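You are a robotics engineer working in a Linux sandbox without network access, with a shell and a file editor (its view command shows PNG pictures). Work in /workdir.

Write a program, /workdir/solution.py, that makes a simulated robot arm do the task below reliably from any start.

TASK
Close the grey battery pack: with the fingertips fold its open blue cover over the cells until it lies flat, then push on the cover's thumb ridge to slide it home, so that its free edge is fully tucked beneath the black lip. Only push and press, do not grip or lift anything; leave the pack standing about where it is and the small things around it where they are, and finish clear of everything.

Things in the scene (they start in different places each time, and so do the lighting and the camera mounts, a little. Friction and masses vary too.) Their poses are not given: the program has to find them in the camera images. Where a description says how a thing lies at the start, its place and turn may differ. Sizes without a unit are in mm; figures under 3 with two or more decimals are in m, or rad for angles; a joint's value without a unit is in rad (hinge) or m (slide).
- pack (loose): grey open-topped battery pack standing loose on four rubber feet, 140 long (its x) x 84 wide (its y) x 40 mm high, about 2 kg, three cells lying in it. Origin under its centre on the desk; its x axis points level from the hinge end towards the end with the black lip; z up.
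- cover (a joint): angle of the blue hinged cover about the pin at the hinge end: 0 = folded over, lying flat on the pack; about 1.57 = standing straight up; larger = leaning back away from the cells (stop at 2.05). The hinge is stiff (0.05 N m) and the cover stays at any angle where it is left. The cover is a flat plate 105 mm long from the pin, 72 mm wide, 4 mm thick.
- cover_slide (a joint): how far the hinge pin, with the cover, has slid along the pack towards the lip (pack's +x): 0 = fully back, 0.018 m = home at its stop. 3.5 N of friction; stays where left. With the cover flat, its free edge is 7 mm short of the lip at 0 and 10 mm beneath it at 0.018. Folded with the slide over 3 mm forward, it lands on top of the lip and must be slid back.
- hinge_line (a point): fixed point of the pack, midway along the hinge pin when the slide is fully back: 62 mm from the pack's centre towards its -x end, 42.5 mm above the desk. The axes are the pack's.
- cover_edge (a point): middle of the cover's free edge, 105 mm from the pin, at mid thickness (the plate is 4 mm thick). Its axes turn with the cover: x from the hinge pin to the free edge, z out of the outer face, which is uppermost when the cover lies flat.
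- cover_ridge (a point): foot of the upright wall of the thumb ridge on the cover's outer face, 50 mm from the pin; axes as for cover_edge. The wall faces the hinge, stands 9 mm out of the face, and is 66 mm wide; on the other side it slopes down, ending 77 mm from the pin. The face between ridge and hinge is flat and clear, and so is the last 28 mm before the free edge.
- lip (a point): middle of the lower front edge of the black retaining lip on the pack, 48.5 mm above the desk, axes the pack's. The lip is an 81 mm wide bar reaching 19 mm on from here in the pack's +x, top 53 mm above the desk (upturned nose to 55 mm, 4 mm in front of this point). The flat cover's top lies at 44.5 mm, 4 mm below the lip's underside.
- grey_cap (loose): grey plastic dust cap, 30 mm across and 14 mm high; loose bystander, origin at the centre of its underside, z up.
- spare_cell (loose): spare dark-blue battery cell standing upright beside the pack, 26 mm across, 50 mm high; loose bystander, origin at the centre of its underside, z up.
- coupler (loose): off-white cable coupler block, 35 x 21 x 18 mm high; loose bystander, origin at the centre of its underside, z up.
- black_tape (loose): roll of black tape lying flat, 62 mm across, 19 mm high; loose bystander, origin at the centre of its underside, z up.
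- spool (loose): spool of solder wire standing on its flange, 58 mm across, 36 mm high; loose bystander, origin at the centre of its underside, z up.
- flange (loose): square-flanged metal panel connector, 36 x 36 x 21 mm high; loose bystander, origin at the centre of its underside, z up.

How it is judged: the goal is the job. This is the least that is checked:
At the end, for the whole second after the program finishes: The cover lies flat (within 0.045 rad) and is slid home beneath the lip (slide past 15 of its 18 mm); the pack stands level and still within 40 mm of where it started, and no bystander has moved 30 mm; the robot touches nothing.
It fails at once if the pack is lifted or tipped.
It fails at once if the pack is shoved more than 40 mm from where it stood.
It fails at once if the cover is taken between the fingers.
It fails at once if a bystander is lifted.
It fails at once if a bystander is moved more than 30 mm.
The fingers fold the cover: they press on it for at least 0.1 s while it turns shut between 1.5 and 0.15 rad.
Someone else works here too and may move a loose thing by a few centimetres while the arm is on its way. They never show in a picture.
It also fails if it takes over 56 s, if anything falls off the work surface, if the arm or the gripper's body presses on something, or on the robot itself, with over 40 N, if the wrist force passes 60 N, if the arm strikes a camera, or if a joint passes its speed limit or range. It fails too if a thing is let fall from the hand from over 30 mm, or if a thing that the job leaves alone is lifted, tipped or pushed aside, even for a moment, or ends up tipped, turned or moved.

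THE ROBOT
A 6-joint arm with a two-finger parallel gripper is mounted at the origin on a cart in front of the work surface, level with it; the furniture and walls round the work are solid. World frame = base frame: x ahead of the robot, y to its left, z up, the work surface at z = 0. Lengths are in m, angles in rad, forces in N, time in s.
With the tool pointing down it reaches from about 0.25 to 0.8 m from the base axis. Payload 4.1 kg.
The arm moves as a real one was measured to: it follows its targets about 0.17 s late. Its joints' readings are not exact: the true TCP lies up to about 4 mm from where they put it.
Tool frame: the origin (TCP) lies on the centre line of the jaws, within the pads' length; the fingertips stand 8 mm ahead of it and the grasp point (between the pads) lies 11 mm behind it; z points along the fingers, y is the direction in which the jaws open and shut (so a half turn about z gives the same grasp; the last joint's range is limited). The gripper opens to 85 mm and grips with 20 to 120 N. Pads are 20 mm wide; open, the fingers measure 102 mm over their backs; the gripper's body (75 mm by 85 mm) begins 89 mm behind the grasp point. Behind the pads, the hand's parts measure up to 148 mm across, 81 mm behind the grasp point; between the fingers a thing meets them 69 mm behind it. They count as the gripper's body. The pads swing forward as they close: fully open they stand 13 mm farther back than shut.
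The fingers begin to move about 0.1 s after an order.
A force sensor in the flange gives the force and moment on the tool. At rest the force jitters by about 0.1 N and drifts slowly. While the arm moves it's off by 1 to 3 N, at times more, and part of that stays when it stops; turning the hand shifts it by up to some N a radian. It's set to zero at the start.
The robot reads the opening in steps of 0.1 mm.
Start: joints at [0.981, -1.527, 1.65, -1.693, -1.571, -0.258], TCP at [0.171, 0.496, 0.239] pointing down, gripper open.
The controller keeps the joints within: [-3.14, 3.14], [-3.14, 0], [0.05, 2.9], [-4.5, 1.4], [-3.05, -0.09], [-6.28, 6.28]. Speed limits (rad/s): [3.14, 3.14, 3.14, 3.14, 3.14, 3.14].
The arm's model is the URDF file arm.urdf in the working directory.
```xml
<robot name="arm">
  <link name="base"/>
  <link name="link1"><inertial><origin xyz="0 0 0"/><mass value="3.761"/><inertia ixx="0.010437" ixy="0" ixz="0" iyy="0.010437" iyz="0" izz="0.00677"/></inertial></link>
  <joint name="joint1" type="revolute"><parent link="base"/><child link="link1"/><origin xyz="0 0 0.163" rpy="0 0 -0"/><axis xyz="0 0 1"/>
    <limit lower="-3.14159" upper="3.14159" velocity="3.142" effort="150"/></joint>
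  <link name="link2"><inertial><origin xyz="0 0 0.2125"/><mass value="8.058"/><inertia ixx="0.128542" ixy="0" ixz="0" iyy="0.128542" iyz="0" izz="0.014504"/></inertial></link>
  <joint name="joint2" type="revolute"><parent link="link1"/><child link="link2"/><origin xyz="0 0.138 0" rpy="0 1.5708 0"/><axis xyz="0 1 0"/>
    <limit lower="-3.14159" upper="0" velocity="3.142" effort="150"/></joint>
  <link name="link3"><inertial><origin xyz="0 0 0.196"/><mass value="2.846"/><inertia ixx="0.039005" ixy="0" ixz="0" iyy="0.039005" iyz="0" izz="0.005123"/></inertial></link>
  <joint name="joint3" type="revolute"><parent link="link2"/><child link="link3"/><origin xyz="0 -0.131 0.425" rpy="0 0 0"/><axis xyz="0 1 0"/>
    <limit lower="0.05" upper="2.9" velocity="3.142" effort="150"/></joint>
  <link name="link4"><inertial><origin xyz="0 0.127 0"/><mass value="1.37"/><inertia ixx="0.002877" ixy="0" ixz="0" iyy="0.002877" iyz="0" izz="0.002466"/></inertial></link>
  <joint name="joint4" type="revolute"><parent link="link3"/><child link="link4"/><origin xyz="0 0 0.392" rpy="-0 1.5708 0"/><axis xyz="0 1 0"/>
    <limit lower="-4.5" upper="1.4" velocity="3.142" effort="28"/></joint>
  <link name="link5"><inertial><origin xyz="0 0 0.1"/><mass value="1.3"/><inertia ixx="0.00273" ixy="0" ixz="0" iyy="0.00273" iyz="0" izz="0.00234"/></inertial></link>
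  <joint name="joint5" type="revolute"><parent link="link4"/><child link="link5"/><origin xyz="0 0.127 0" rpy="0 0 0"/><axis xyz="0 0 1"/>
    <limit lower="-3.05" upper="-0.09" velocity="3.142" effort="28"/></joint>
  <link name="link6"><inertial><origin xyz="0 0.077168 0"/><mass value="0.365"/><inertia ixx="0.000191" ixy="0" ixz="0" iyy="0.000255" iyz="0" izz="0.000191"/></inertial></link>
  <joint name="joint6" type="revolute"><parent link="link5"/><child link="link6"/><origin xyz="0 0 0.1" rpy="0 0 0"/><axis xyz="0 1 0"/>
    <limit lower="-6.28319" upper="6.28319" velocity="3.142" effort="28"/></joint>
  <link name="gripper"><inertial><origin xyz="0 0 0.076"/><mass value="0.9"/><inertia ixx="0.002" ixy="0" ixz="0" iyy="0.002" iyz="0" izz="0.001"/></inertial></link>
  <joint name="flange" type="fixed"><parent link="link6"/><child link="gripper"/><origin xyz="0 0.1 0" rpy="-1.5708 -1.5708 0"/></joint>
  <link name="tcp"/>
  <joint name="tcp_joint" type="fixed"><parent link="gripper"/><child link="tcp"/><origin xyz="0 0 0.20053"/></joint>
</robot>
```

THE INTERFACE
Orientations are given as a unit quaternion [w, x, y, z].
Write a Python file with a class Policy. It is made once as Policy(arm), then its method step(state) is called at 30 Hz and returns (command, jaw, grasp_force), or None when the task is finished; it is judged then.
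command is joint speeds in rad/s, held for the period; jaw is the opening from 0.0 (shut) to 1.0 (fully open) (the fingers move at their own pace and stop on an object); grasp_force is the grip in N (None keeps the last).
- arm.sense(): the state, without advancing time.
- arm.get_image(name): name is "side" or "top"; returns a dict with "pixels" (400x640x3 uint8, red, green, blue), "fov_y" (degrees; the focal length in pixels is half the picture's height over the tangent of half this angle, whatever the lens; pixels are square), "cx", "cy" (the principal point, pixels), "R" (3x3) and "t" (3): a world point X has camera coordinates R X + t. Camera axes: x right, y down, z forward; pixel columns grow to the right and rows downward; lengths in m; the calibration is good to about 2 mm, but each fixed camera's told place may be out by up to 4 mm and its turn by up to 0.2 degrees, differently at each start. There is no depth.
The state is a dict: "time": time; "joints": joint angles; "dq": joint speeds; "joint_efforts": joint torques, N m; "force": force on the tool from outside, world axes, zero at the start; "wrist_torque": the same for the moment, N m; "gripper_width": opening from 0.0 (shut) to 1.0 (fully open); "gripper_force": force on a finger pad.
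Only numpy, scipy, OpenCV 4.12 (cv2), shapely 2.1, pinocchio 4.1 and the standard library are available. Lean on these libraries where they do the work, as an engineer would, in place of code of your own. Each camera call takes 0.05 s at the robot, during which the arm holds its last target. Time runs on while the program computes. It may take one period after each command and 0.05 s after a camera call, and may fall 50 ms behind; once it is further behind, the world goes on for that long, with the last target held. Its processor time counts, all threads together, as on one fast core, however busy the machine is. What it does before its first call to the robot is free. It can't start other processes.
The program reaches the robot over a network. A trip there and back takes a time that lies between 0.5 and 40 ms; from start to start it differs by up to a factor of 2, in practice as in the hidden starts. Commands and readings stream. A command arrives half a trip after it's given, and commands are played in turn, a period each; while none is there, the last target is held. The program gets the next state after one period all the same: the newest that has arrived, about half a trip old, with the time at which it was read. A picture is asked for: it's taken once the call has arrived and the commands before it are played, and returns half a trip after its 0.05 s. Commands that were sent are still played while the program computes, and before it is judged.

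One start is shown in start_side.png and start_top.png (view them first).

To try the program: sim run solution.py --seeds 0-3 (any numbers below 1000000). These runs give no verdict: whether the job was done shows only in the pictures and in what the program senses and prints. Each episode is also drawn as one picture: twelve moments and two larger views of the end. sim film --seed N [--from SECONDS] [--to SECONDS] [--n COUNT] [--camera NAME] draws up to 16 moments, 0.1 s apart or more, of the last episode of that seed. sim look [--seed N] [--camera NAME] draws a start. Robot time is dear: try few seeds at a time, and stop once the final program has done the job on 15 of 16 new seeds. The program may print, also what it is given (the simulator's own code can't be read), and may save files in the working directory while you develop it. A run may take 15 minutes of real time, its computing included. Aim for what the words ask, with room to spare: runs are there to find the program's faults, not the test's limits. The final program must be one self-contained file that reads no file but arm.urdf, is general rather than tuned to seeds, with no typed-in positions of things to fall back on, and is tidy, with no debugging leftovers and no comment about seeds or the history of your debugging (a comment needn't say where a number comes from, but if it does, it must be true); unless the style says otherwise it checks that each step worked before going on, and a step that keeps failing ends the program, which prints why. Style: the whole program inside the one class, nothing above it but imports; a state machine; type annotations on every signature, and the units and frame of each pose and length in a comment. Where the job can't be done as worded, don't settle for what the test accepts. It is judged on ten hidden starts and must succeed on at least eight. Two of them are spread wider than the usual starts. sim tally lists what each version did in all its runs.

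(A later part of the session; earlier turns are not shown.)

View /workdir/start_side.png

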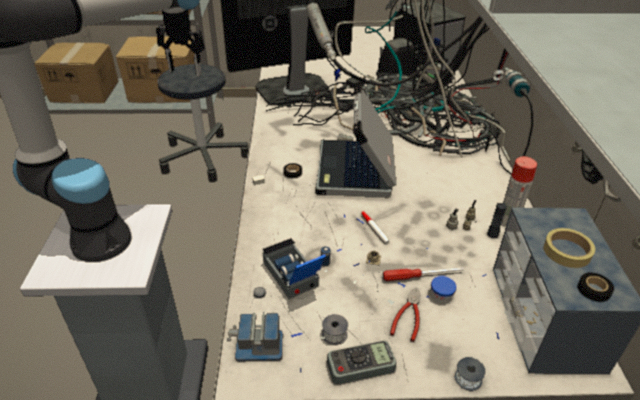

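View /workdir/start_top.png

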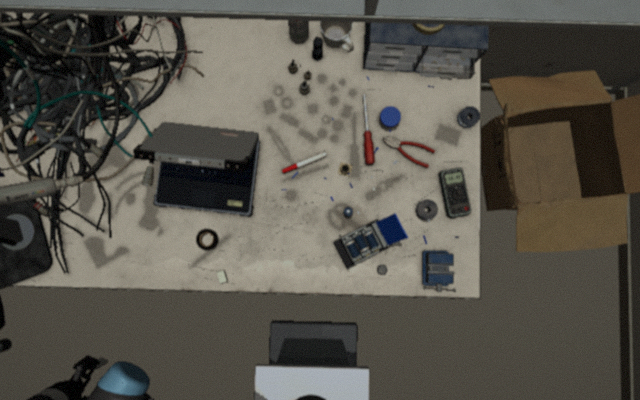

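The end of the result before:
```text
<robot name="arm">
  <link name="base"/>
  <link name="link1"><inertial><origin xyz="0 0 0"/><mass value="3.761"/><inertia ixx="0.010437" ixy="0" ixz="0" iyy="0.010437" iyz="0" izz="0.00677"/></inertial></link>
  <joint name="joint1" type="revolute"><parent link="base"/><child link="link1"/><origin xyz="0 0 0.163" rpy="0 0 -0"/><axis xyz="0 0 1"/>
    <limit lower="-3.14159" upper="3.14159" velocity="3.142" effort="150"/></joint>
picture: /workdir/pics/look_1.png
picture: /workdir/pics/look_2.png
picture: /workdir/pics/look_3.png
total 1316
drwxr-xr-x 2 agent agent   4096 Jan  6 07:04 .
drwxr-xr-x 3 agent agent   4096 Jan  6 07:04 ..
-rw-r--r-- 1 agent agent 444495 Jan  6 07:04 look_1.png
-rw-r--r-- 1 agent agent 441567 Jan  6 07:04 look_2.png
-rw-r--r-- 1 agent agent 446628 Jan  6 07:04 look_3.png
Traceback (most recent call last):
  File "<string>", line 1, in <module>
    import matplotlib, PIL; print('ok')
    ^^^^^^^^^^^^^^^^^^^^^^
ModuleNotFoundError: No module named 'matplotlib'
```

```bash
cd /workdir; mkdir -p data; cat > grab.py <<'E'
import numpy as np, pickle, os, time
class Policy:
    def __init__(s, arm): s.arm=arm
    def step(s, st):
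        d={n:[s.arm.get_image(n) for _ in range(3)] for n in ("top","side")}
        d['st']=st
        k=len(os.listdir('data'))
        pickle.dump(d,open(f'data/g{k}.pkl','wb'))
        print(k,{n:{a:b for a,b in d[n][0].items() if a!='pixels'} for n in ("top","side")} if k<2 else '', st if k<1 else '')
        return None
E
time sim run grab.py --seeds 0-11; ls data pics
```

```text
seed 0: ran (1.61 s)
  peaks (forces smoothed over 0.04 s; joint_speed as a share of its limit): {'wrist_N': 0.02, 'joint_speed': 0.0}
  printed:
    0 {'top': {'fov_y': 43.11163631324291, 'cx': 318.4550649344733, 'cy': 202.7767334680318, 'R': array([[ 0.00410089, -0.99998999,  0.00179001],
           [-0.9968603 , -0.00422959, -0.07906735],
           [ 0.07907413, -0.00146014, -0.99686767]]), 't': array([0.0082152 , 0.60490474, 1.37640427])}, 'side': {'fov_y': 41.7009928481582, 'cx': 323.1442708630816, 'cy': 203.1757037323917, 'R': array([[ 0.99821503, -0.05724628, -0.01701833],
           [-0.04952629, -0.63422937, -0.77155703],
           [ 0.03337525,  0.77102268, -0.63593248]]), 't': array([-0.57802733,  0.10522047,  1.36988417])}} {'time': 0.0, 'joints': array([ 0.980904, -1.527096,  1.649604, -1.6932  , -1.5708  , -0.258108]), 'dq': array([ 0.00057483, -0.00021559, -0.00131714, -0.00022017, -0.00071859,
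            0.00019327]), 'joint_efforts': array([ 2.70420078e-02, -2.47629216e+01, -2.29759390e+01, -2.56794610e+00,
           -5.41647516e-03,  1.36912888e-02]), 'force': array([0., 0., 0.]), 'wrist_torque': array([-4.46164073e-05, -6.27767104e-04,  3.79742850e-04]), 'gripper_force': 0.0, 'gripper_width': 1.0001405152224825}
seed 1: ran (1.61 s)
  peaks (forces smoothed over 0.04 s; joint_speed as a share of its limit): {'wrist_N': 0.02, 'joint_speed': 0.0}
  printed:
    1 {'top': {'fov_y': 43.11163631324291, 'cx': 318.4550649344733, 'cy': 202.7767334680318, 'R': array([[-0.01936764, -0.9997892 ,  0.00681548],
           [-0.99833507,  0.01896814, -0.05447299],
           [ 0.05433223, -0.00785915, -0.99849198]]), 't': array([1.29368394e-03, 5.72720627e-01, 1.38791468e+00])}, 'side': {'fov_y': 41.7009928481582, 'cx': 323.1442708630816, 'cy': 203.1757037323917, 'R': array([[ 0.99938949, -0.03398703, -0.00809559],
           [-0.02847709, -0.65816645, -0.75233369],
           [ 0.02024134,  0.75210491, -0.65873248]]), 't': array([-0.58043613,  0.07252905,  1.38993527])}} 
seed 2: ran (1.61 s)
  peaks (forces smoothed over 0.04 s; joint_speed as a share of its limit): {'wrist_N': 0.02, 'joint_speed': 0.0}
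  printed:
    3  
seed 3: ran (1.61 s)
  peaks (forces smoothed over 0.04 s; joint_speed as a share of its limit): {'wrist_N': 0.02, 'joint_speed': 0.0}
  printed:
    2  
seed 4: ran (1.61 s)
  peaks (forces smoothed over 0.04 s; joint_speed as a share of its limit): {'wrist_N': 0.02, 'joint_speed': 0.0}
  printed:
    4  
seed 5: ran (1.61 s)
  peaks (forces smoothed over 0.04 s; joint_speed as a share of its limit): {'wrist_N': 0.02, 'joint_speed': 0.0}
  printed:
    5  
seed 6: ran (1.61 s)
  peaks (forces smoothed over 0.04 s; joint_speed as a share of its limit): {'wrist_N': 0.02, 'joint_speed': 0.0}
  printed:
    6  
seed 7: ran (1.61 s)
  peaks (forces smoothed over 0.04 s; joint_speed as a share of its limit): {'wrist_N': 0.02, 'joint_speed': 0.0}
  printed:
    7  
seed 8: ran (1.61 s)
  peaks (forces smoothed over 0.04 s; joint_speed as a share of its limit): {'wrist_N': 0.02, 'joint_speed': 0.0}
  printed:
    10  
seed 9: ran (1.61 s)
  peaks (forces smoothed over 0.04 s; joint_speed as a share of its limit): {'wrist_N': 0.02, 'joint_speed': 0.0}
  printed:
    9  
seed 10: ran (1.61 s)
  peaks (forces smoothed over 0.04 s; joint_speed as a share of its limit): {'wrist_N': 0.02, 'joint_speed': 0.0}
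  printed:
    8  
seed 11: ran (1.61 s)
  peaks (forces smoothed over 0.04 s; joint_speed as a share of its limit): {'wrist_N': 0.02, 'joint_speed': 0.0}
  printed:
    11  
12 run
data:
g0.pkl
g1.pkl
g10.pkl
g11.pkl
g2.pkl
g3.pkl
g4.pkl
g5.pkl
g6.pkl
g7.pkl
g8.pkl
g9.pkl

pics:
look_1.png
look_2.png
look_3.png

real	0m54.800s
user	0m0.061s
sys	0m0.009s
```

```bash
cd /workdir; cat > view.py <<'E'
import pickle,cv2,numpy as np
def proj(c,X):
    f=200/np.tan(np.radians(c['fov_y'])/2); Y=np.atleast_2d(X)@c['R'].T+c['t']
    return np.c_[Y[:,0]/Y[:,2]*f+c['cx'],Y[:,1]/Y[:,2]*f+c['cy']]
if __name__=='__main__':
  for n,box in (('top',(270,150,490,310)),('side',(200,190,420,350))):
    T=[]
    for k in range(12):
        d=pickle.load(open(f'data/g{k}.pkl','rb'))
        im=np.mean([c['pixels'] for c in d[n]],0).astype(np.uint8)[box[1]:box[3],box[0]:box[2],::-1]
        im=cv2.resize(im,None,fx=2.2,fy=2.2,interpolation=cv2.INTER_CUBIC); cv2.putText(im,str(k),(5,20),0,.7,(0,0,255),2);T.append(im)
    cv2.imwrite(f'pics/all_{n}.png',np.vstack([np.hstack(T[i:i+4]) for i in (0,4,8)]))
E
python3 view.py
```

View /workdir/pics/all_top.png

View /workdir/pics/all_side.png

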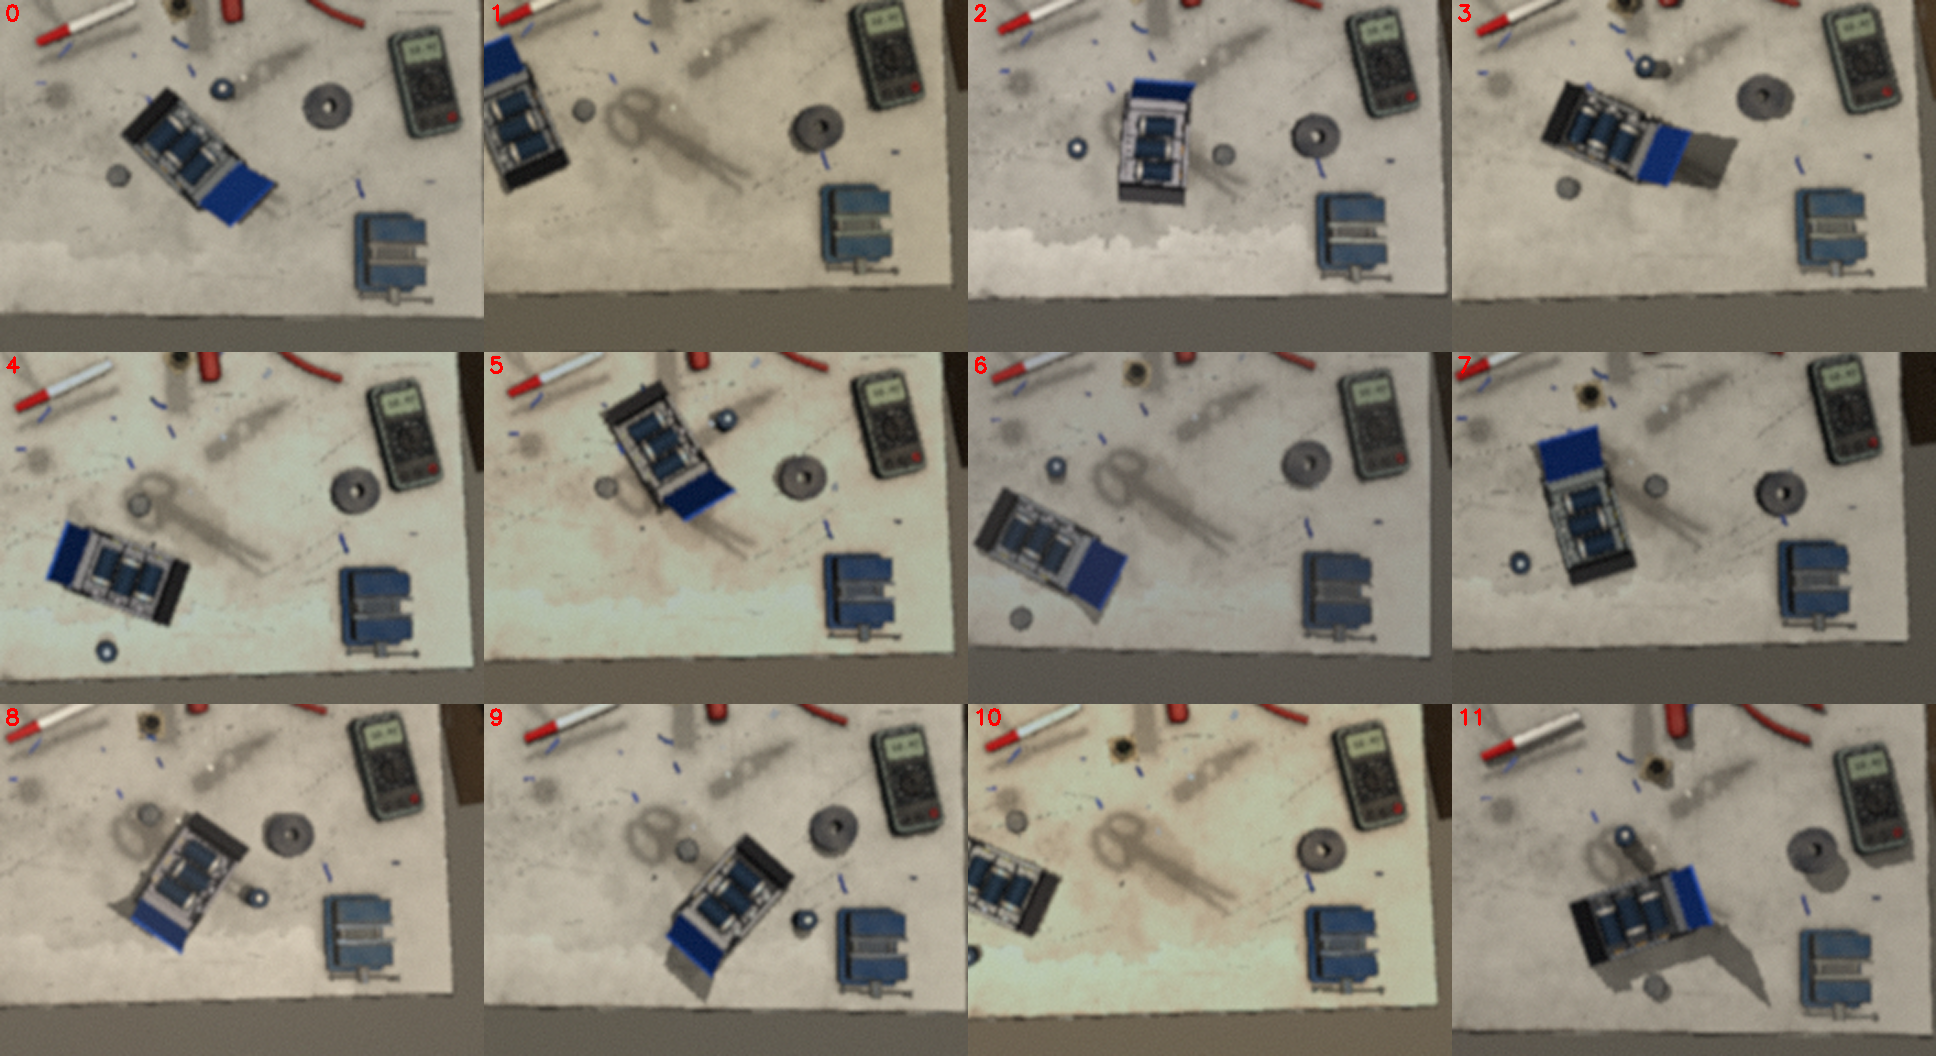

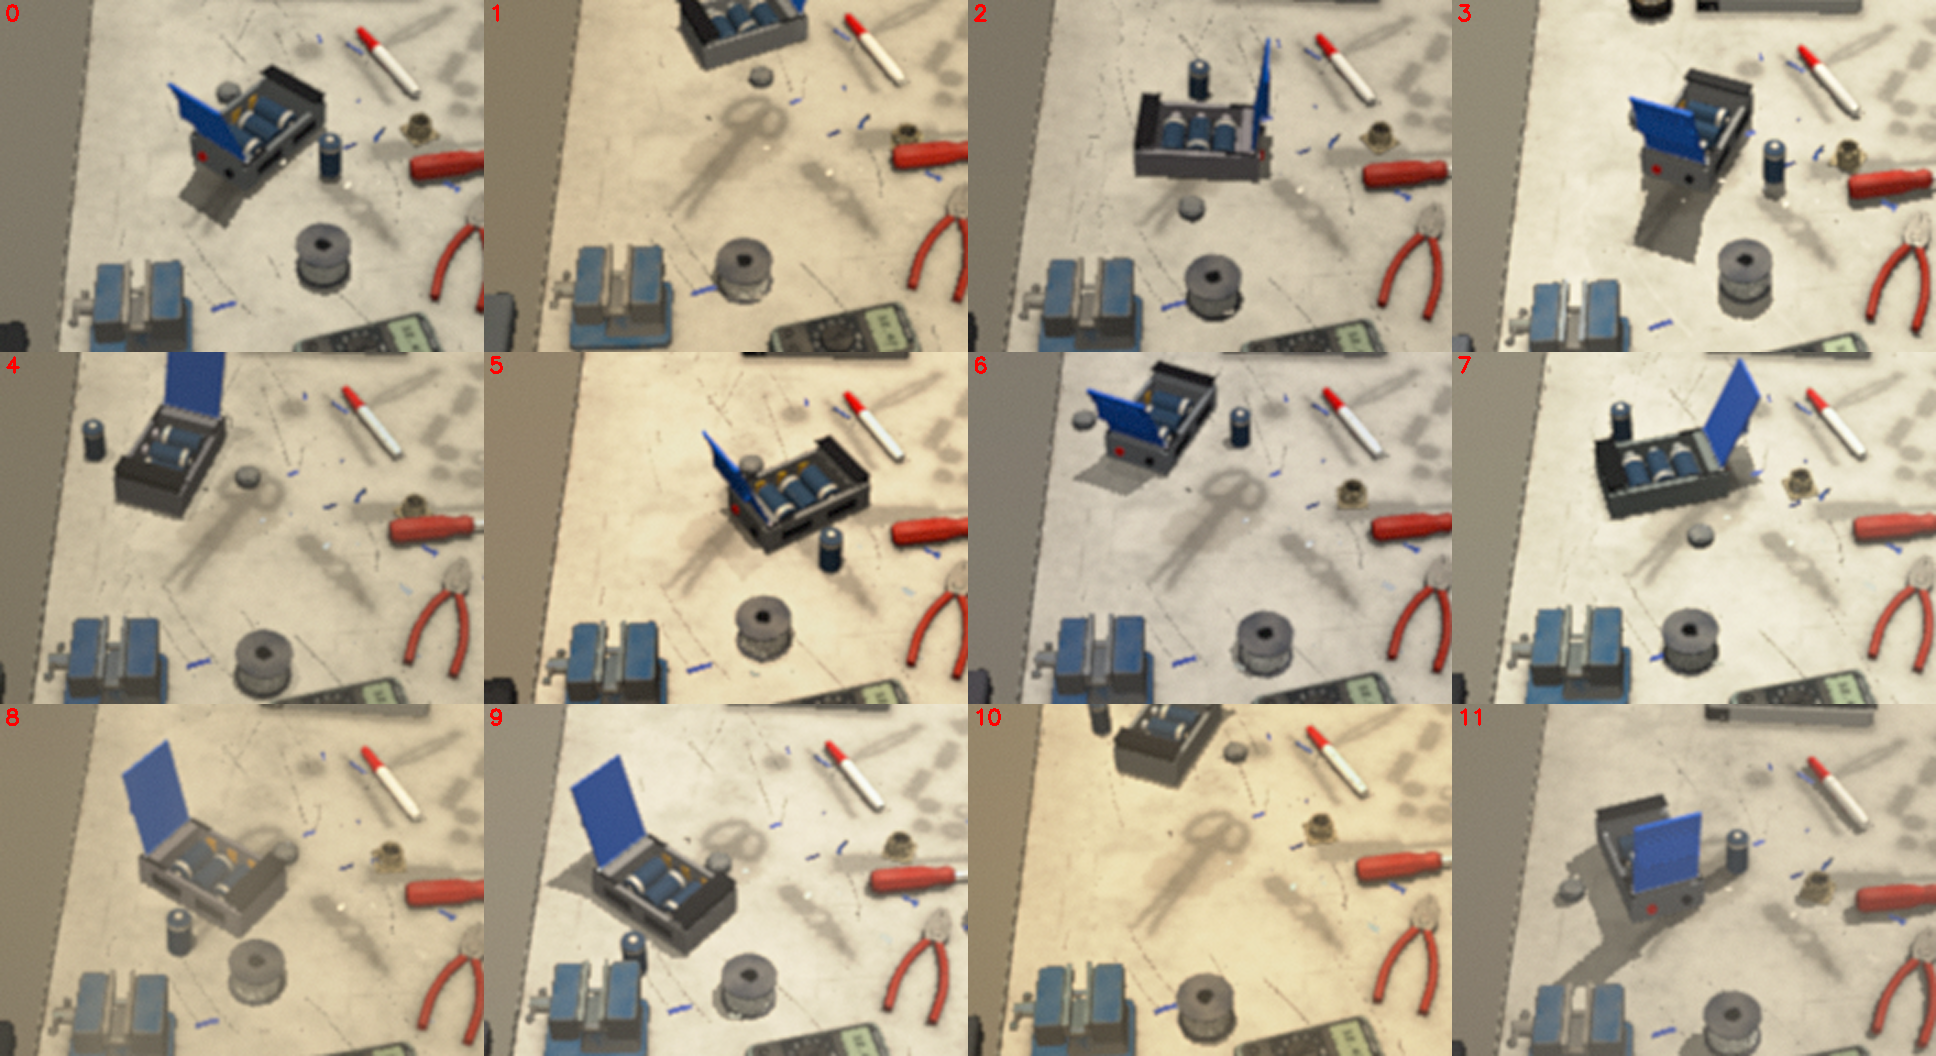

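```bash
cd /workdir; cat > v2.py <<'E'
import pickle,cv2,numpy as np
T=[]
for k,ct,cs in ((0,(360,220),(315,255)),(2,(355,215),(308,245)),(7,(330,218),(303,235)),(11,(357,245),(295,265))):
    d=pickle.load(open(f'data/g{k}.pkl','rb'));col=[]
    for n,c in (('top',ct),('side',cs)):
        im=np.mean([c['pixels'] for c in d[n]],0)[c[1]-50:c[1]+50,c[0]-50:c[0]+50,::-1]
        im=(255*(im/255)**.7).astype(np.uint8)
        col.append(cv2.resize(im,None,fx=5,fy=5,interpolation=cv2.INTER_CUBIC))
    T.append(np.vstack(col))
cv2.imwrite('pics/z.png',np.hstack(T))
T=[]
for k in (0,6,10):
  d=pickle.load(open(f'data/g{k}.pkl','rb'));col=[]
  for n in('top','side'):
    a=np.array([c['pixels'] for c in d[n]],float);print(a.std(0,ddof=1).mean())
    im=a[0]; b=(im[...,2]-np.maximum(im[...,0],im[...,1]))/(im[...,2]+20)
    col.append(np.clip(b*400,0,255).astype(np.uint8))
  T.append(np.vstack(col))
cv2.imwrite('pics/b.png',np.hstack(T))
E
python3 v2.py
```

View /workdir/pics/z.png

View /workdir/pics/b.png

```text
2.584752171536881
2.2282959852256874
2.690974357881345
2.2569593323826607
2.606688180956105
2.0734820036046044
```

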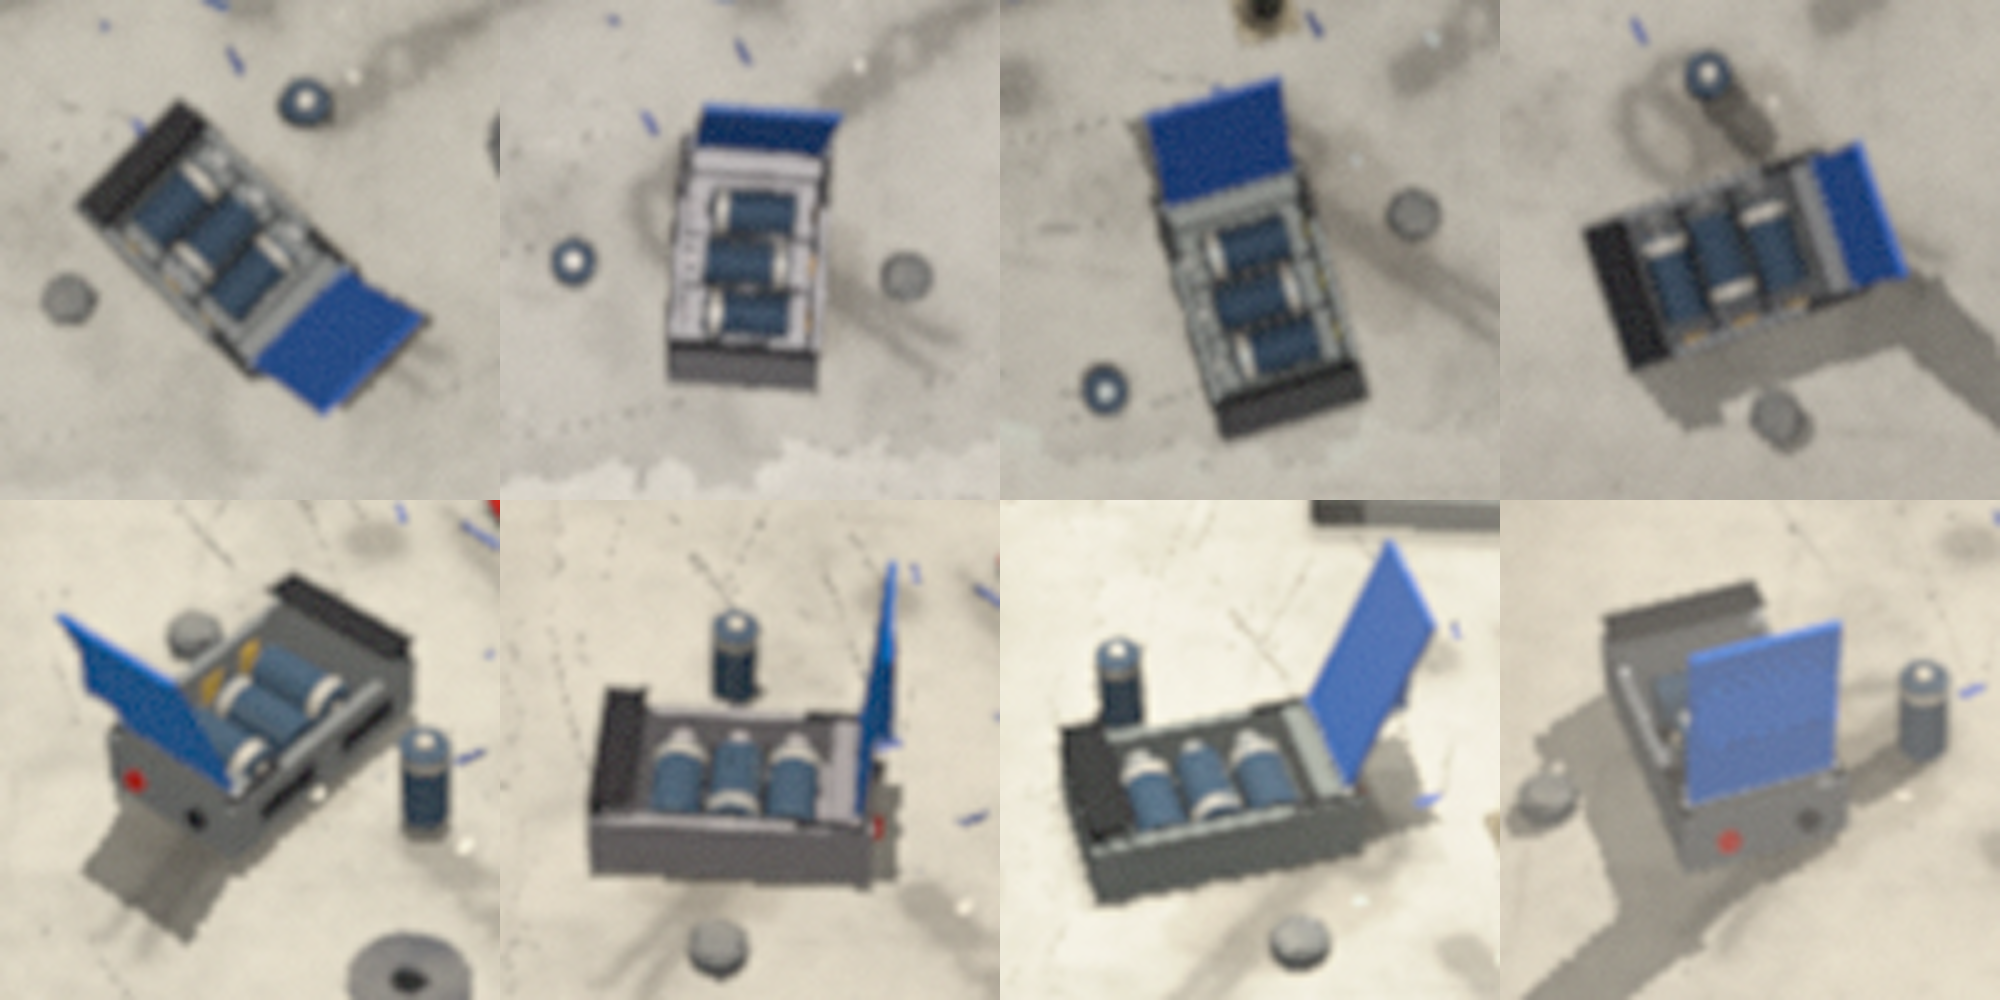

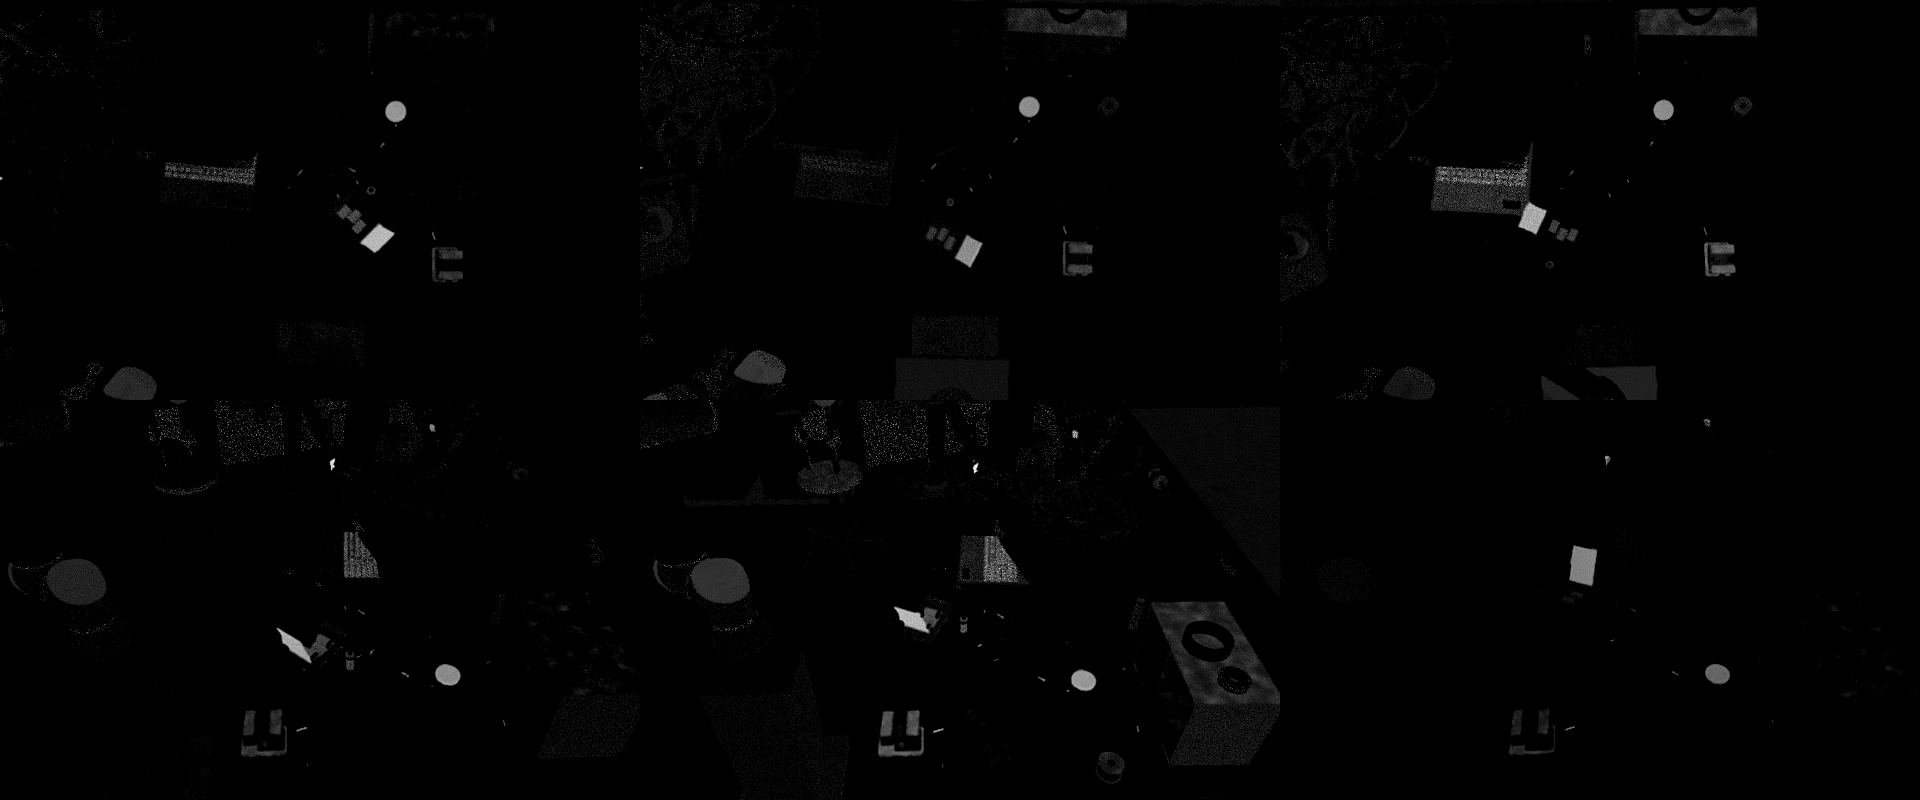

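```bash
cd /workdir; cat > vis.py <<'E'
import itertools
import cv2
import numpy as np
import shapely
from scipy.optimize import least_squares


class Vis:
    HINGE = np.array([-0.062, 0.0, 0.0425])
    def __init__(self):
        box = lambda xs, ys, zs: np.array(list(itertools.product(xs, ys, zs)))
        ridge = box((0.050, 0.077), (-0.033, 0.033), (0.002, 0.011)); ridge[[5, 7], 2] = 0.0021
        lip = box((0.046, 0.069), (-0.0405, 0.0405), (0.0485, 0.053)); lip[[1,3],2]=0.055; lip[[0,2],2]=0.052; lip[[4,6],2]=0.040
        self.corners = np.array([box((0, 0.105), (-0.036, 0.036), (-0.002, 0.002)), ridge, lip,
                                 box((-0.070, 0.070), (-0.042, 0.042), (0.003, 0.040))])
        pts, tan, part = [], [], []
        for k, c in enumerate(self.corners):
            for i, j in itertools.combinations(range(8), 2):
                if i ^ j in (1, 2, 4):
                    L = np.linalg.norm(c[j] - c[i]); n = int(L / 0.004)
                    for u in np.linspace(0, 1, n + 2)[1:-1]:
                        pts.append(c[i] + u * (c[j] - c[i])); tan.append((c[j] - c[i]) / L); part.append(k)
        self.pts, self.tan, self.part = np.array(pts), np.array(tan), np.array(part)

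    def place(self, pose, pts, on_cover):
        x, y, yaw, ang, s = (pose[..., i, None] for i in range(5))
        a, b, c = pts.T
        px = np.where(on_cover, self.HINGE[0] + s + a * np.cos(ang) - c * np.sin(ang), a)
        pz = np.where(on_cover, self.HINGE[2] + a * np.sin(ang) + c * np.cos(ang), c)
        return np.stack([x + px * np.cos(yaw) - b * np.sin(yaw), y + px * np.sin(yaw) + b * np.cos(yaw), pz], -1)

    def project(self, v, X):
        Y = X @ v['R'].T + v['t']
        return Y[..., :2] / Y[..., 2:] * v['f'] + v['c']

    def view(self, shots):
        s = shots[0]
        rgb = np.mean([p['pixels'] for p in shots], 0, dtype=np.float32)
        flat = rgb[::4, ::4].reshape(-1, 3); lum = flat.sum(1)
        rgb /= np.median(flat[lum > np.percentile(lum, 80)], 0)
        blue = rgb[..., 2] - 0.5 * (rgb[..., 0] + rgb[..., 1])
        grey = rgb.mean(2)
        sm = cv2.GaussianBlur(rgb, (0, 0), 0.7)
        sat = (sm[..., 2] - np.maximum(sm[..., 0], sm[..., 1])) / (sm[..., 2] + 0.1)
        return dict(R=s['R'], t=s['t'], f=200 / np.tan(np.radians(s['fov_y']) / 2), c=np.array([s['cx'], s['cy']]),
                    blue=blue, grey=grey, sat=sat, rgb=rgb)

    def sample(self, im, uv):
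        uv = uv.astype(np.float32)
        return cv2.remap(im, uv, None, cv2.INTER_LINEAR, borderMode=cv2.BORDER_REPLICATE)

    def edges(self, v, pose, shift, reach):
        hull = [shapely.MultiPoint(self.project(v, self.place(pose, c, k < 2))).convex_hull for k, c in enumerate(self.corners)]
        cover, body = hull[0] | hull[1], hull[2] | hull[3]
        oc = self.part < 2
        uv = self.project(v, self.place(pose, self.pts, oc))
        t = self.project(v, self.place(pose, self.pts + 0.001 * self.tan, oc)) - uv
        ln = np.linalg.norm(t, axis=1)
        n = t[:, ::-1] * [1, -1] / ln[:, None]
        ins = lambda g, p: shapely.contains_xy(g, p[:, 0], p[:, 1])
        own = lambda p: np.where(oc, ins(cover, p), ins(body, p))
        a, b = own(uv + 0.05 * n), own(uv - 0.05 * n)
        n[a] *= -1
        keep = (a != b) & (ln > 0.1)
        keep &= oc | ~ins(cover.buffer(2), uv)
        if pose[3] < 0.3: keep &= ~oc | ~ins(hull[2].buffer(1.5), uv)
        idx = np.flatnonzero(keep); uv, n = uv[idx] + shift, n[idx]
        d = np.arange(-reach - 1, reach + 1.01, 0.25)
        P = uv[:, None] + d[None, :, None] * n[:, None]
        prof = np.where(oc[idx, None], -self.sample(v['blue'], P), self.sample(v['grey'], P))
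        g = prof[:, 8:] - prof[:, :-8]; d = d[4:-4]
        best = np.argmax(g * np.exp(-0.5 * (d / reach) ** 2), 1)
        w = np.clip(g - 0.6 * g[np.arange(len(g)), best, None], 0, None) * (abs(d - d[best, None]) < 1.6)
        off = (w * d).sum(1) / (w.sum(1) + 1e-9)
        st = g[np.arange(len(g)), best]
        ok = st > np.where(oc[idx], 0.05, 0.10)
        return idx, uv + off[:, None] * n, n, ok

    def refine(self, views, pose):
        p = np.r_[pose, np.zeros(4)]
        for reach in (5, 4, 3, 2.5):
            E = [self.edges(v, p[:5], p[5 + 2 * k:7 + 2 * k], reach) for k, v in enumerate(views)]
            def res(p):
                r = [(((self.project(v, self.place(p[:5], self.pts[i], self.part[i] < 2)) + p[5 + 2 * k:7 + 2 * k] - uv) * n).sum(1))[ok]
                     for k, (v, (i, uv, n, ok)) in enumerate(zip(views, E))]
                return np.concatenate(r + [p[5:] * 0.15])
            p = least_squares(res, p, loss='cauchy', f_scale=reach/6, x_scale=[.002, .002, .03, .03, .002, 1, 1, 1, 1], max_nfev=8).x
        r = res(p)[:-4]
        return p, E, (abs(r) < 1).sum() / sum(len(e[0]) for e in E), np.median(abs(r))

    def coarse(self, views):
        xs, ys = np.arange(0.2, 0.85, 0.005), np.arange(-0.6, 0.6, 0.005)
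        G = np.stack(np.meshgrid(xs, ys, indexing='ij'), -1)
        B = [np.clip((v['sat'] - 0.15) / 0.15, 0, 1) for v in views]
        best = 0
        for z in (0.045, 0.07, 0.095):
            X = np.dstack([G, np.full(G.shape[:2], z)])
            m = np.prod([self.sample(cv2.GaussianBlur(b, (0, 0), 4), self.project(v, X)) for b, v in zip(B, views)], 0)
            best = np.maximum(best, m)
        best = cv2.GaussianBlur(best, (0, 0), 2)
        pk = np.argwhere((best == cv2.dilate(best, np.ones((9, 9)))) & (best > 0.02))
        pk = sorted(pk, key=lambda i: -best[tuple(i)])[:4]
        grid = lambda *a: np.array(list(itertools.product(*a)))
        cov = grid((.01, .05, .095), (-.028, 0, .028), (0,))
        rim = np.r_[grid((.02, .05, .095), (-.046, .046), (0,)), grid((-.012,.117), (-.02, .02), (0,))]
        lip = grid((.058,), (-.03, 0, .03), (.053,))
        body = grid((-.05, 0, .05), (-.036, .036), (.04,))
        out = np.r_[grid((-.05, 0, .05), (-.056, .056), (.02,)), grid((.086,), (-.03, 0, .03), (.02,))]
        res = []
        for i in pk:
            c = G[tuple(i)]
            H = grid(np.arange(-.018, .019, .009), np.arange(-.018, .019, .009), np.arange(0, 6.28, np.pi / 18), (0,.5,1., 1.3,1.55, 1.7, 1.85, 2.0), (0,))
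            H[:, :2] += c - self.place(H * [0, 0, 1, 1, 1], np.array([[.052, 0, 0]]), True)[:, 0, :2]
            sc = 0
            for v, b in zip(views, B):
                b = cv2.GaussianBlur(b, (0, 0), 1.5); dk = cv2.GaussianBlur(np.clip(1 - v['grey'], 0, 1), (0, 0), 1.5)
                f = lambda im, P, oc: self.sample(im, self.project(v, self.place(H, P, oc))).mean(1)
                sc = sc + f(b, cov, True) - f(b, rim, True) + f(dk*(1-b), lip, False) + 0.5*f(dk, body, False) - f(dk, out, False)
            j = np.argmax(sc); res.append((sc[j], H[j]))
        return sorted(res, key=lambda r: -r[0])
E
cat > t.py <<'E'
import pickle,cv2,numpy as np,time
from vis import Vis
np.set_printoptions(precision=4,suppress=True,linewidth=200)
V=Vis();T=[]
for k in range(12):
    d=pickle.load(open(f'data/g{k}.pkl','rb'));t=time.process_time()
    vs=[V.view(d[n]) for n in('top','side')]
    c=V.coarse(vs);t1=time.process_time()
    p,E,q,m=V.refine(vs,c[0][1])
    print(k,np.array([a for a,b in c]),c[0][1],p,round(q,2),round(m,2),round(t1-t,2),round(time.process_time()-t1,2))
    col=[]
    for j,v in enumerate(vs):
        c0=(V.project(v,V.place(p[:5],np.array([[-.015,0,.05]]),False))[0]).astype(int)-48
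        im=cv2.resize((np.clip(v['rgb'][c0[1]:c0[1]+96,c0[0]:c0[0]+96,::-1],0,1.1)**.7*230).astype(np.uint8),None,fx=5,fy=5,interpolation=cv2.INTER_CUBIC)
        i,uv,n,ok=E[j]
        for u in V.project(v,V.place(p[:5],V.pts[i],V.part[i]<2))+p[5+2*j:7+2*j]: cv2.circle(im,tuple(((u-c0+.5)*5).astype(int)),1,(0,255,0),-1)
        for u in uv[ok]: cv2.circle(im,tuple(((u-c0+.5)*5).astype(int)),1,(0,0,255),-1)
        col.append(im)
    T.append(np.hstack(col))
for a in (0,1): cv2.imwrite(f'pics/fit{a}.png',np.vstack([np.hstack(T[i:i+2]) for i in range(6*a,6*a+6,2)]))
E
python3 t.py
```

View /workdir/pics/fit0.png

```text
0 [2.8058 1.9704 1.6265 1.3114] [ 0.5638 -0.0849  0.8727  2.      0.    ] [ 0.562  -0.0852  0.7912  1.9317  0.0016 -0.1006 -0.7186  0.1039  0.2084] 0.85 0.27 0.29 0.05
1 [2.969  1.5406 1.4929 1.4025] [0.5614 0.0814 3.4907 2.     0.    ] [ 0.5718  0.0587  3.5206  1.8677 -0.0015 -9.3138  4.1973 -2.1461 -3.3809] 0.89 0.21 0.28 0.05
2 [2.3983 1.7845 1.5043 1.2875] [ 0.5463 -0.105   3.1416  1.7     0.    ] [ 0.5402 -0.075   3.0518  1.6764 -0.0012  7.9327 -1.5058  2.1858  8.196 ] 0.86 0.25 0.35 0.05
3 [2.7964 1.7379 1.3322 1.3103] [ 0.5642 -0.0589  1.0472  1.85    0.    ] [ 0.572  -0.0275  1.1241  1.8776 -0.0004 10.855   1.7132 -2.889   6.7859] 0.82 0.24 0.28 0.05
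4 [3.3342 1.4563 1.317  1.2845] [ 0.4789 -0.0317  4.3633  1.85    0.    ] [ 0.5002 -0.0278  4.3288  1.8    -0.0009  1.7354  8.2513 -7.952   2.035 ] 0.89 0.23 0.25 0.07
5 [2.5092 1.925  1.5095 1.2678] [ 0.6274 -0.0882  0.5236  2.      0.    ] [ 0.6238 -0.0729  0.5321  1.9281 -0.0009  6.4316 -0.2875  0.8701  5.3858] 0.84 0.34 0.28 0.04
6 [2.7024 1.3736 1.2161 1.1636] [0.4928 0.0324 1.0472 2.     0.    ] [ 0.4896  0.0732  1.1155  2.0122 -0.0001 13.8653  0.171   1.4915  7.8848] 0.9 0.21 0.25 0.05
7 [3.1793 1.2799 1.2072 1.1926] [ 0.5114 -0.0636  3.4907  2.      0.    ] [ 0.5139 -0.0597  3.4072  1.9752 -0.0004  0.2835  0.2306 -1.6904  0.677 ] 0.85 0.24 0.25 0.04
8 [2.8217 1.2287] [ 0.5135 -0.1291  5.5851  1.85    0.    ] [ 0.5251 -0.1253  5.6407  1.8287 -0.0009 -0.8864  2.3168 -4.9631 -0.4623] 0.89 0.2 0.14 0.06
9 [3.0945 1.3175 1.2161 1.1329] [ 0.4985 -0.1641  5.5851  1.85    0.    ] [  0.554   -0.1469   5.5447   1.9179  -0.0002   7.5439  20.3971 -25.8388   5.5013] 0.86 0.21 0.26 0.05
10 [3.0218 1.3467 1.304  1.2521] [0.5182 0.0886 4.1888 2.     0.    ] [ 0.5286  0.0827  4.282   1.943  -0.0037 -2.031   2.5303 -1.9342  0.6779] 0.95 0.26 0.25 0.05
11 [2.9569 1.9514 1.3851] [ 0.4915 -0.0904  1.9199  1.7     0.    ] [ 0.4965 -0.0786  1.9059  1.7011  0.0008  4.8946  2.194   0.1555  2.3182] 0.83 0.13 0.21 0.04
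```

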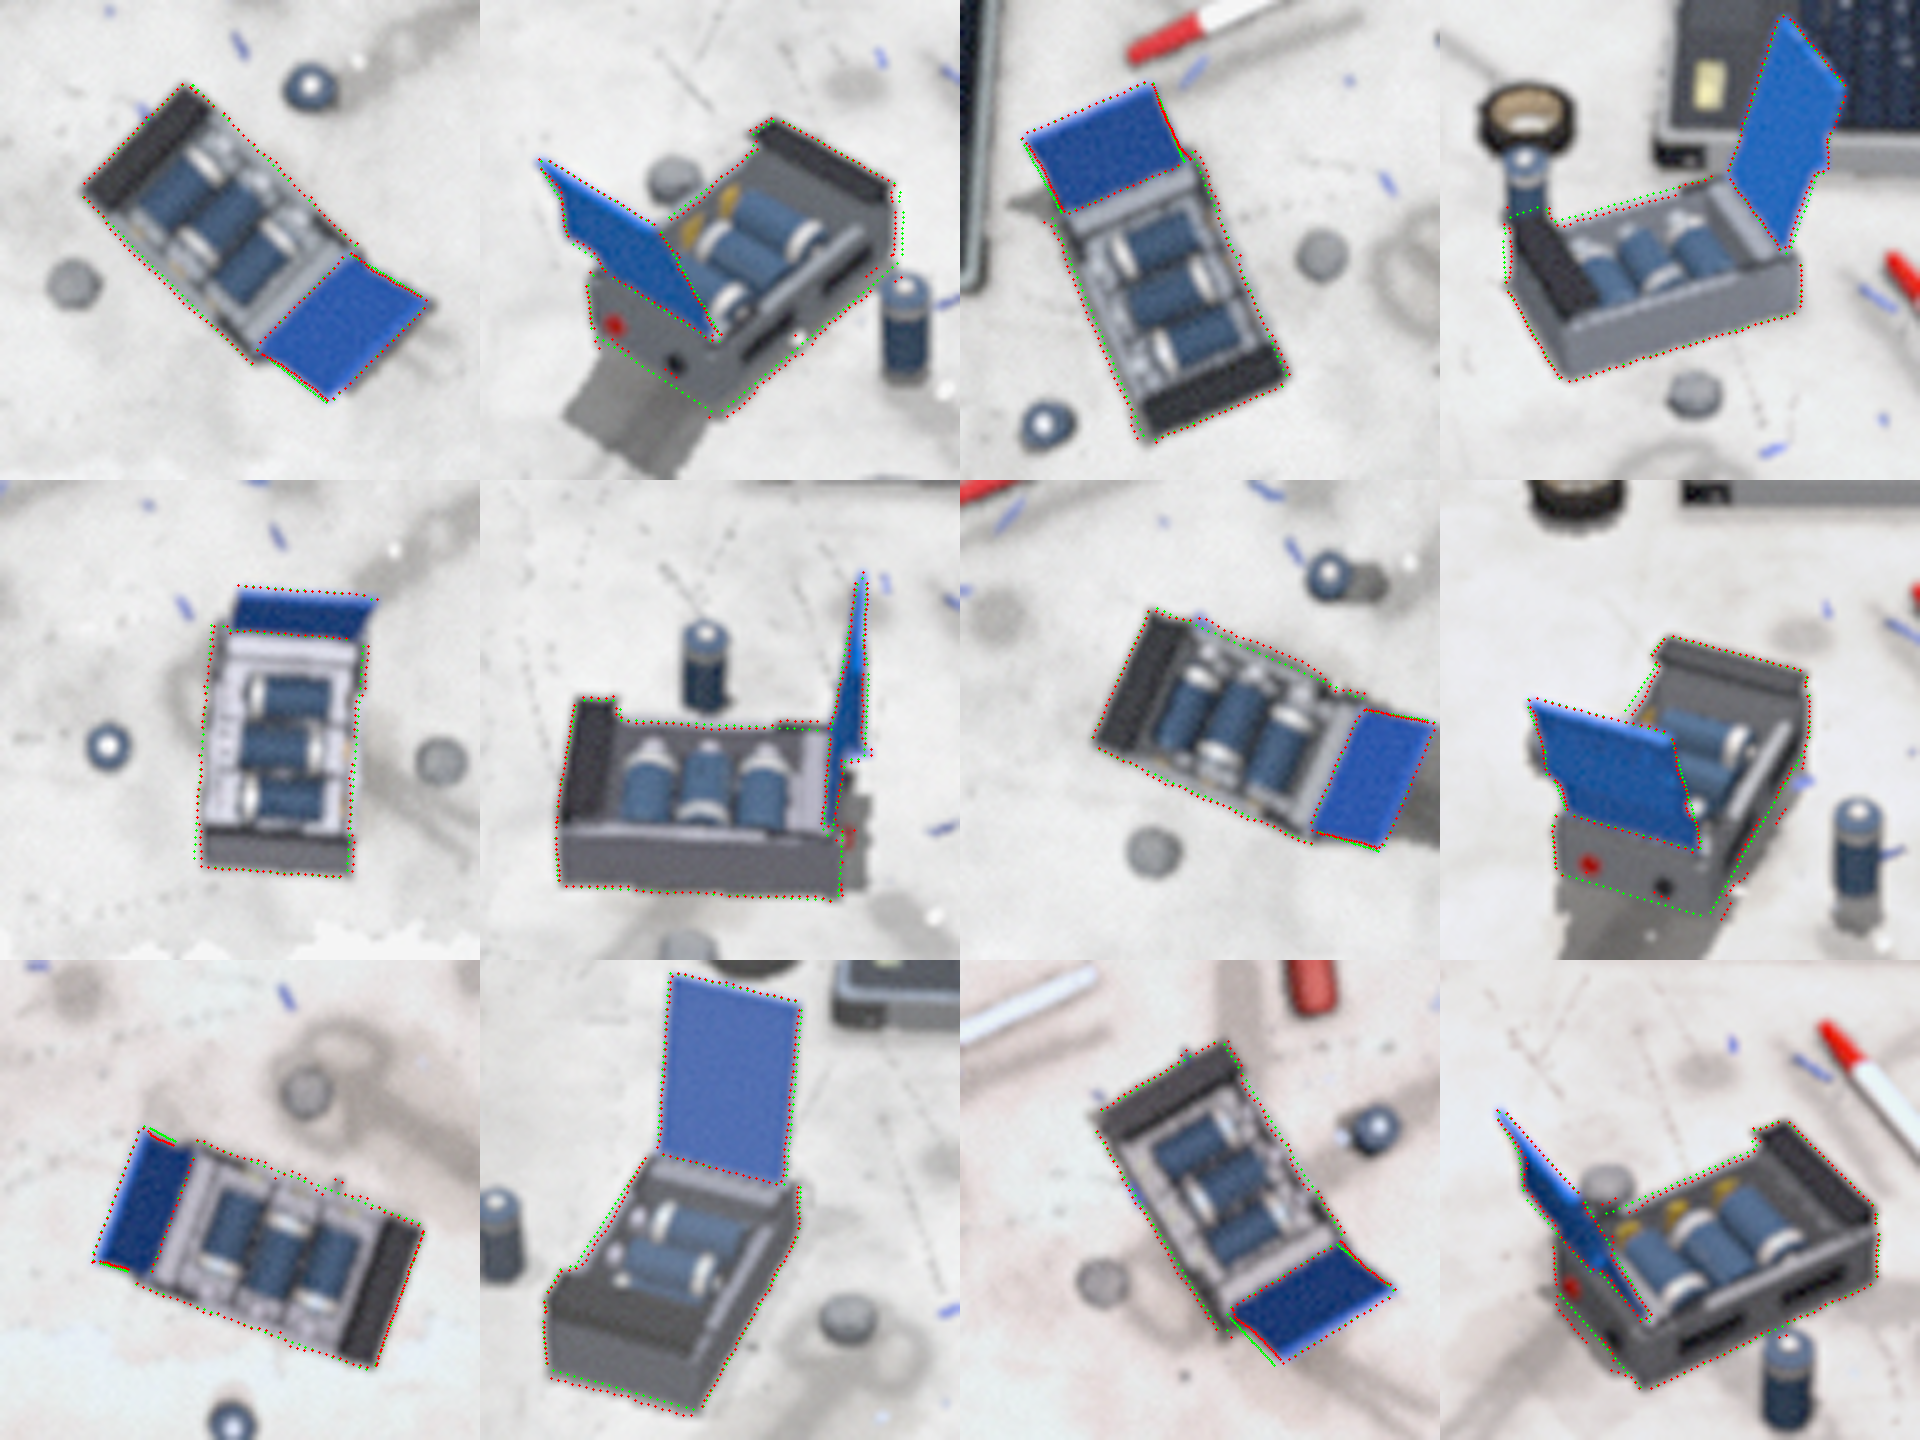

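```bash
cd /workdir; cat > v3.py <<'E'
import pickle,cv2,numpy as np
from view import proj
d=pickle.load(open('data/g10.pkl','rb'));T=[]
for n,(x,y) in (('top',(100,90)),('side',(240,50))):
    im=np.mean([c['pixels'] for c in d[n]],0)[y:y+200,x:x+220,::-1]
    T.append(cv2.resize((255*(im/255)**.7).astype(np.uint8),None,fx=4,fy=4,interpolation=cv2.INTER_CUBIC))
cv2.imwrite('pics/z.png',np.hstack(T))
E
python3 v3.py
```

View /workdir/pics/z.png

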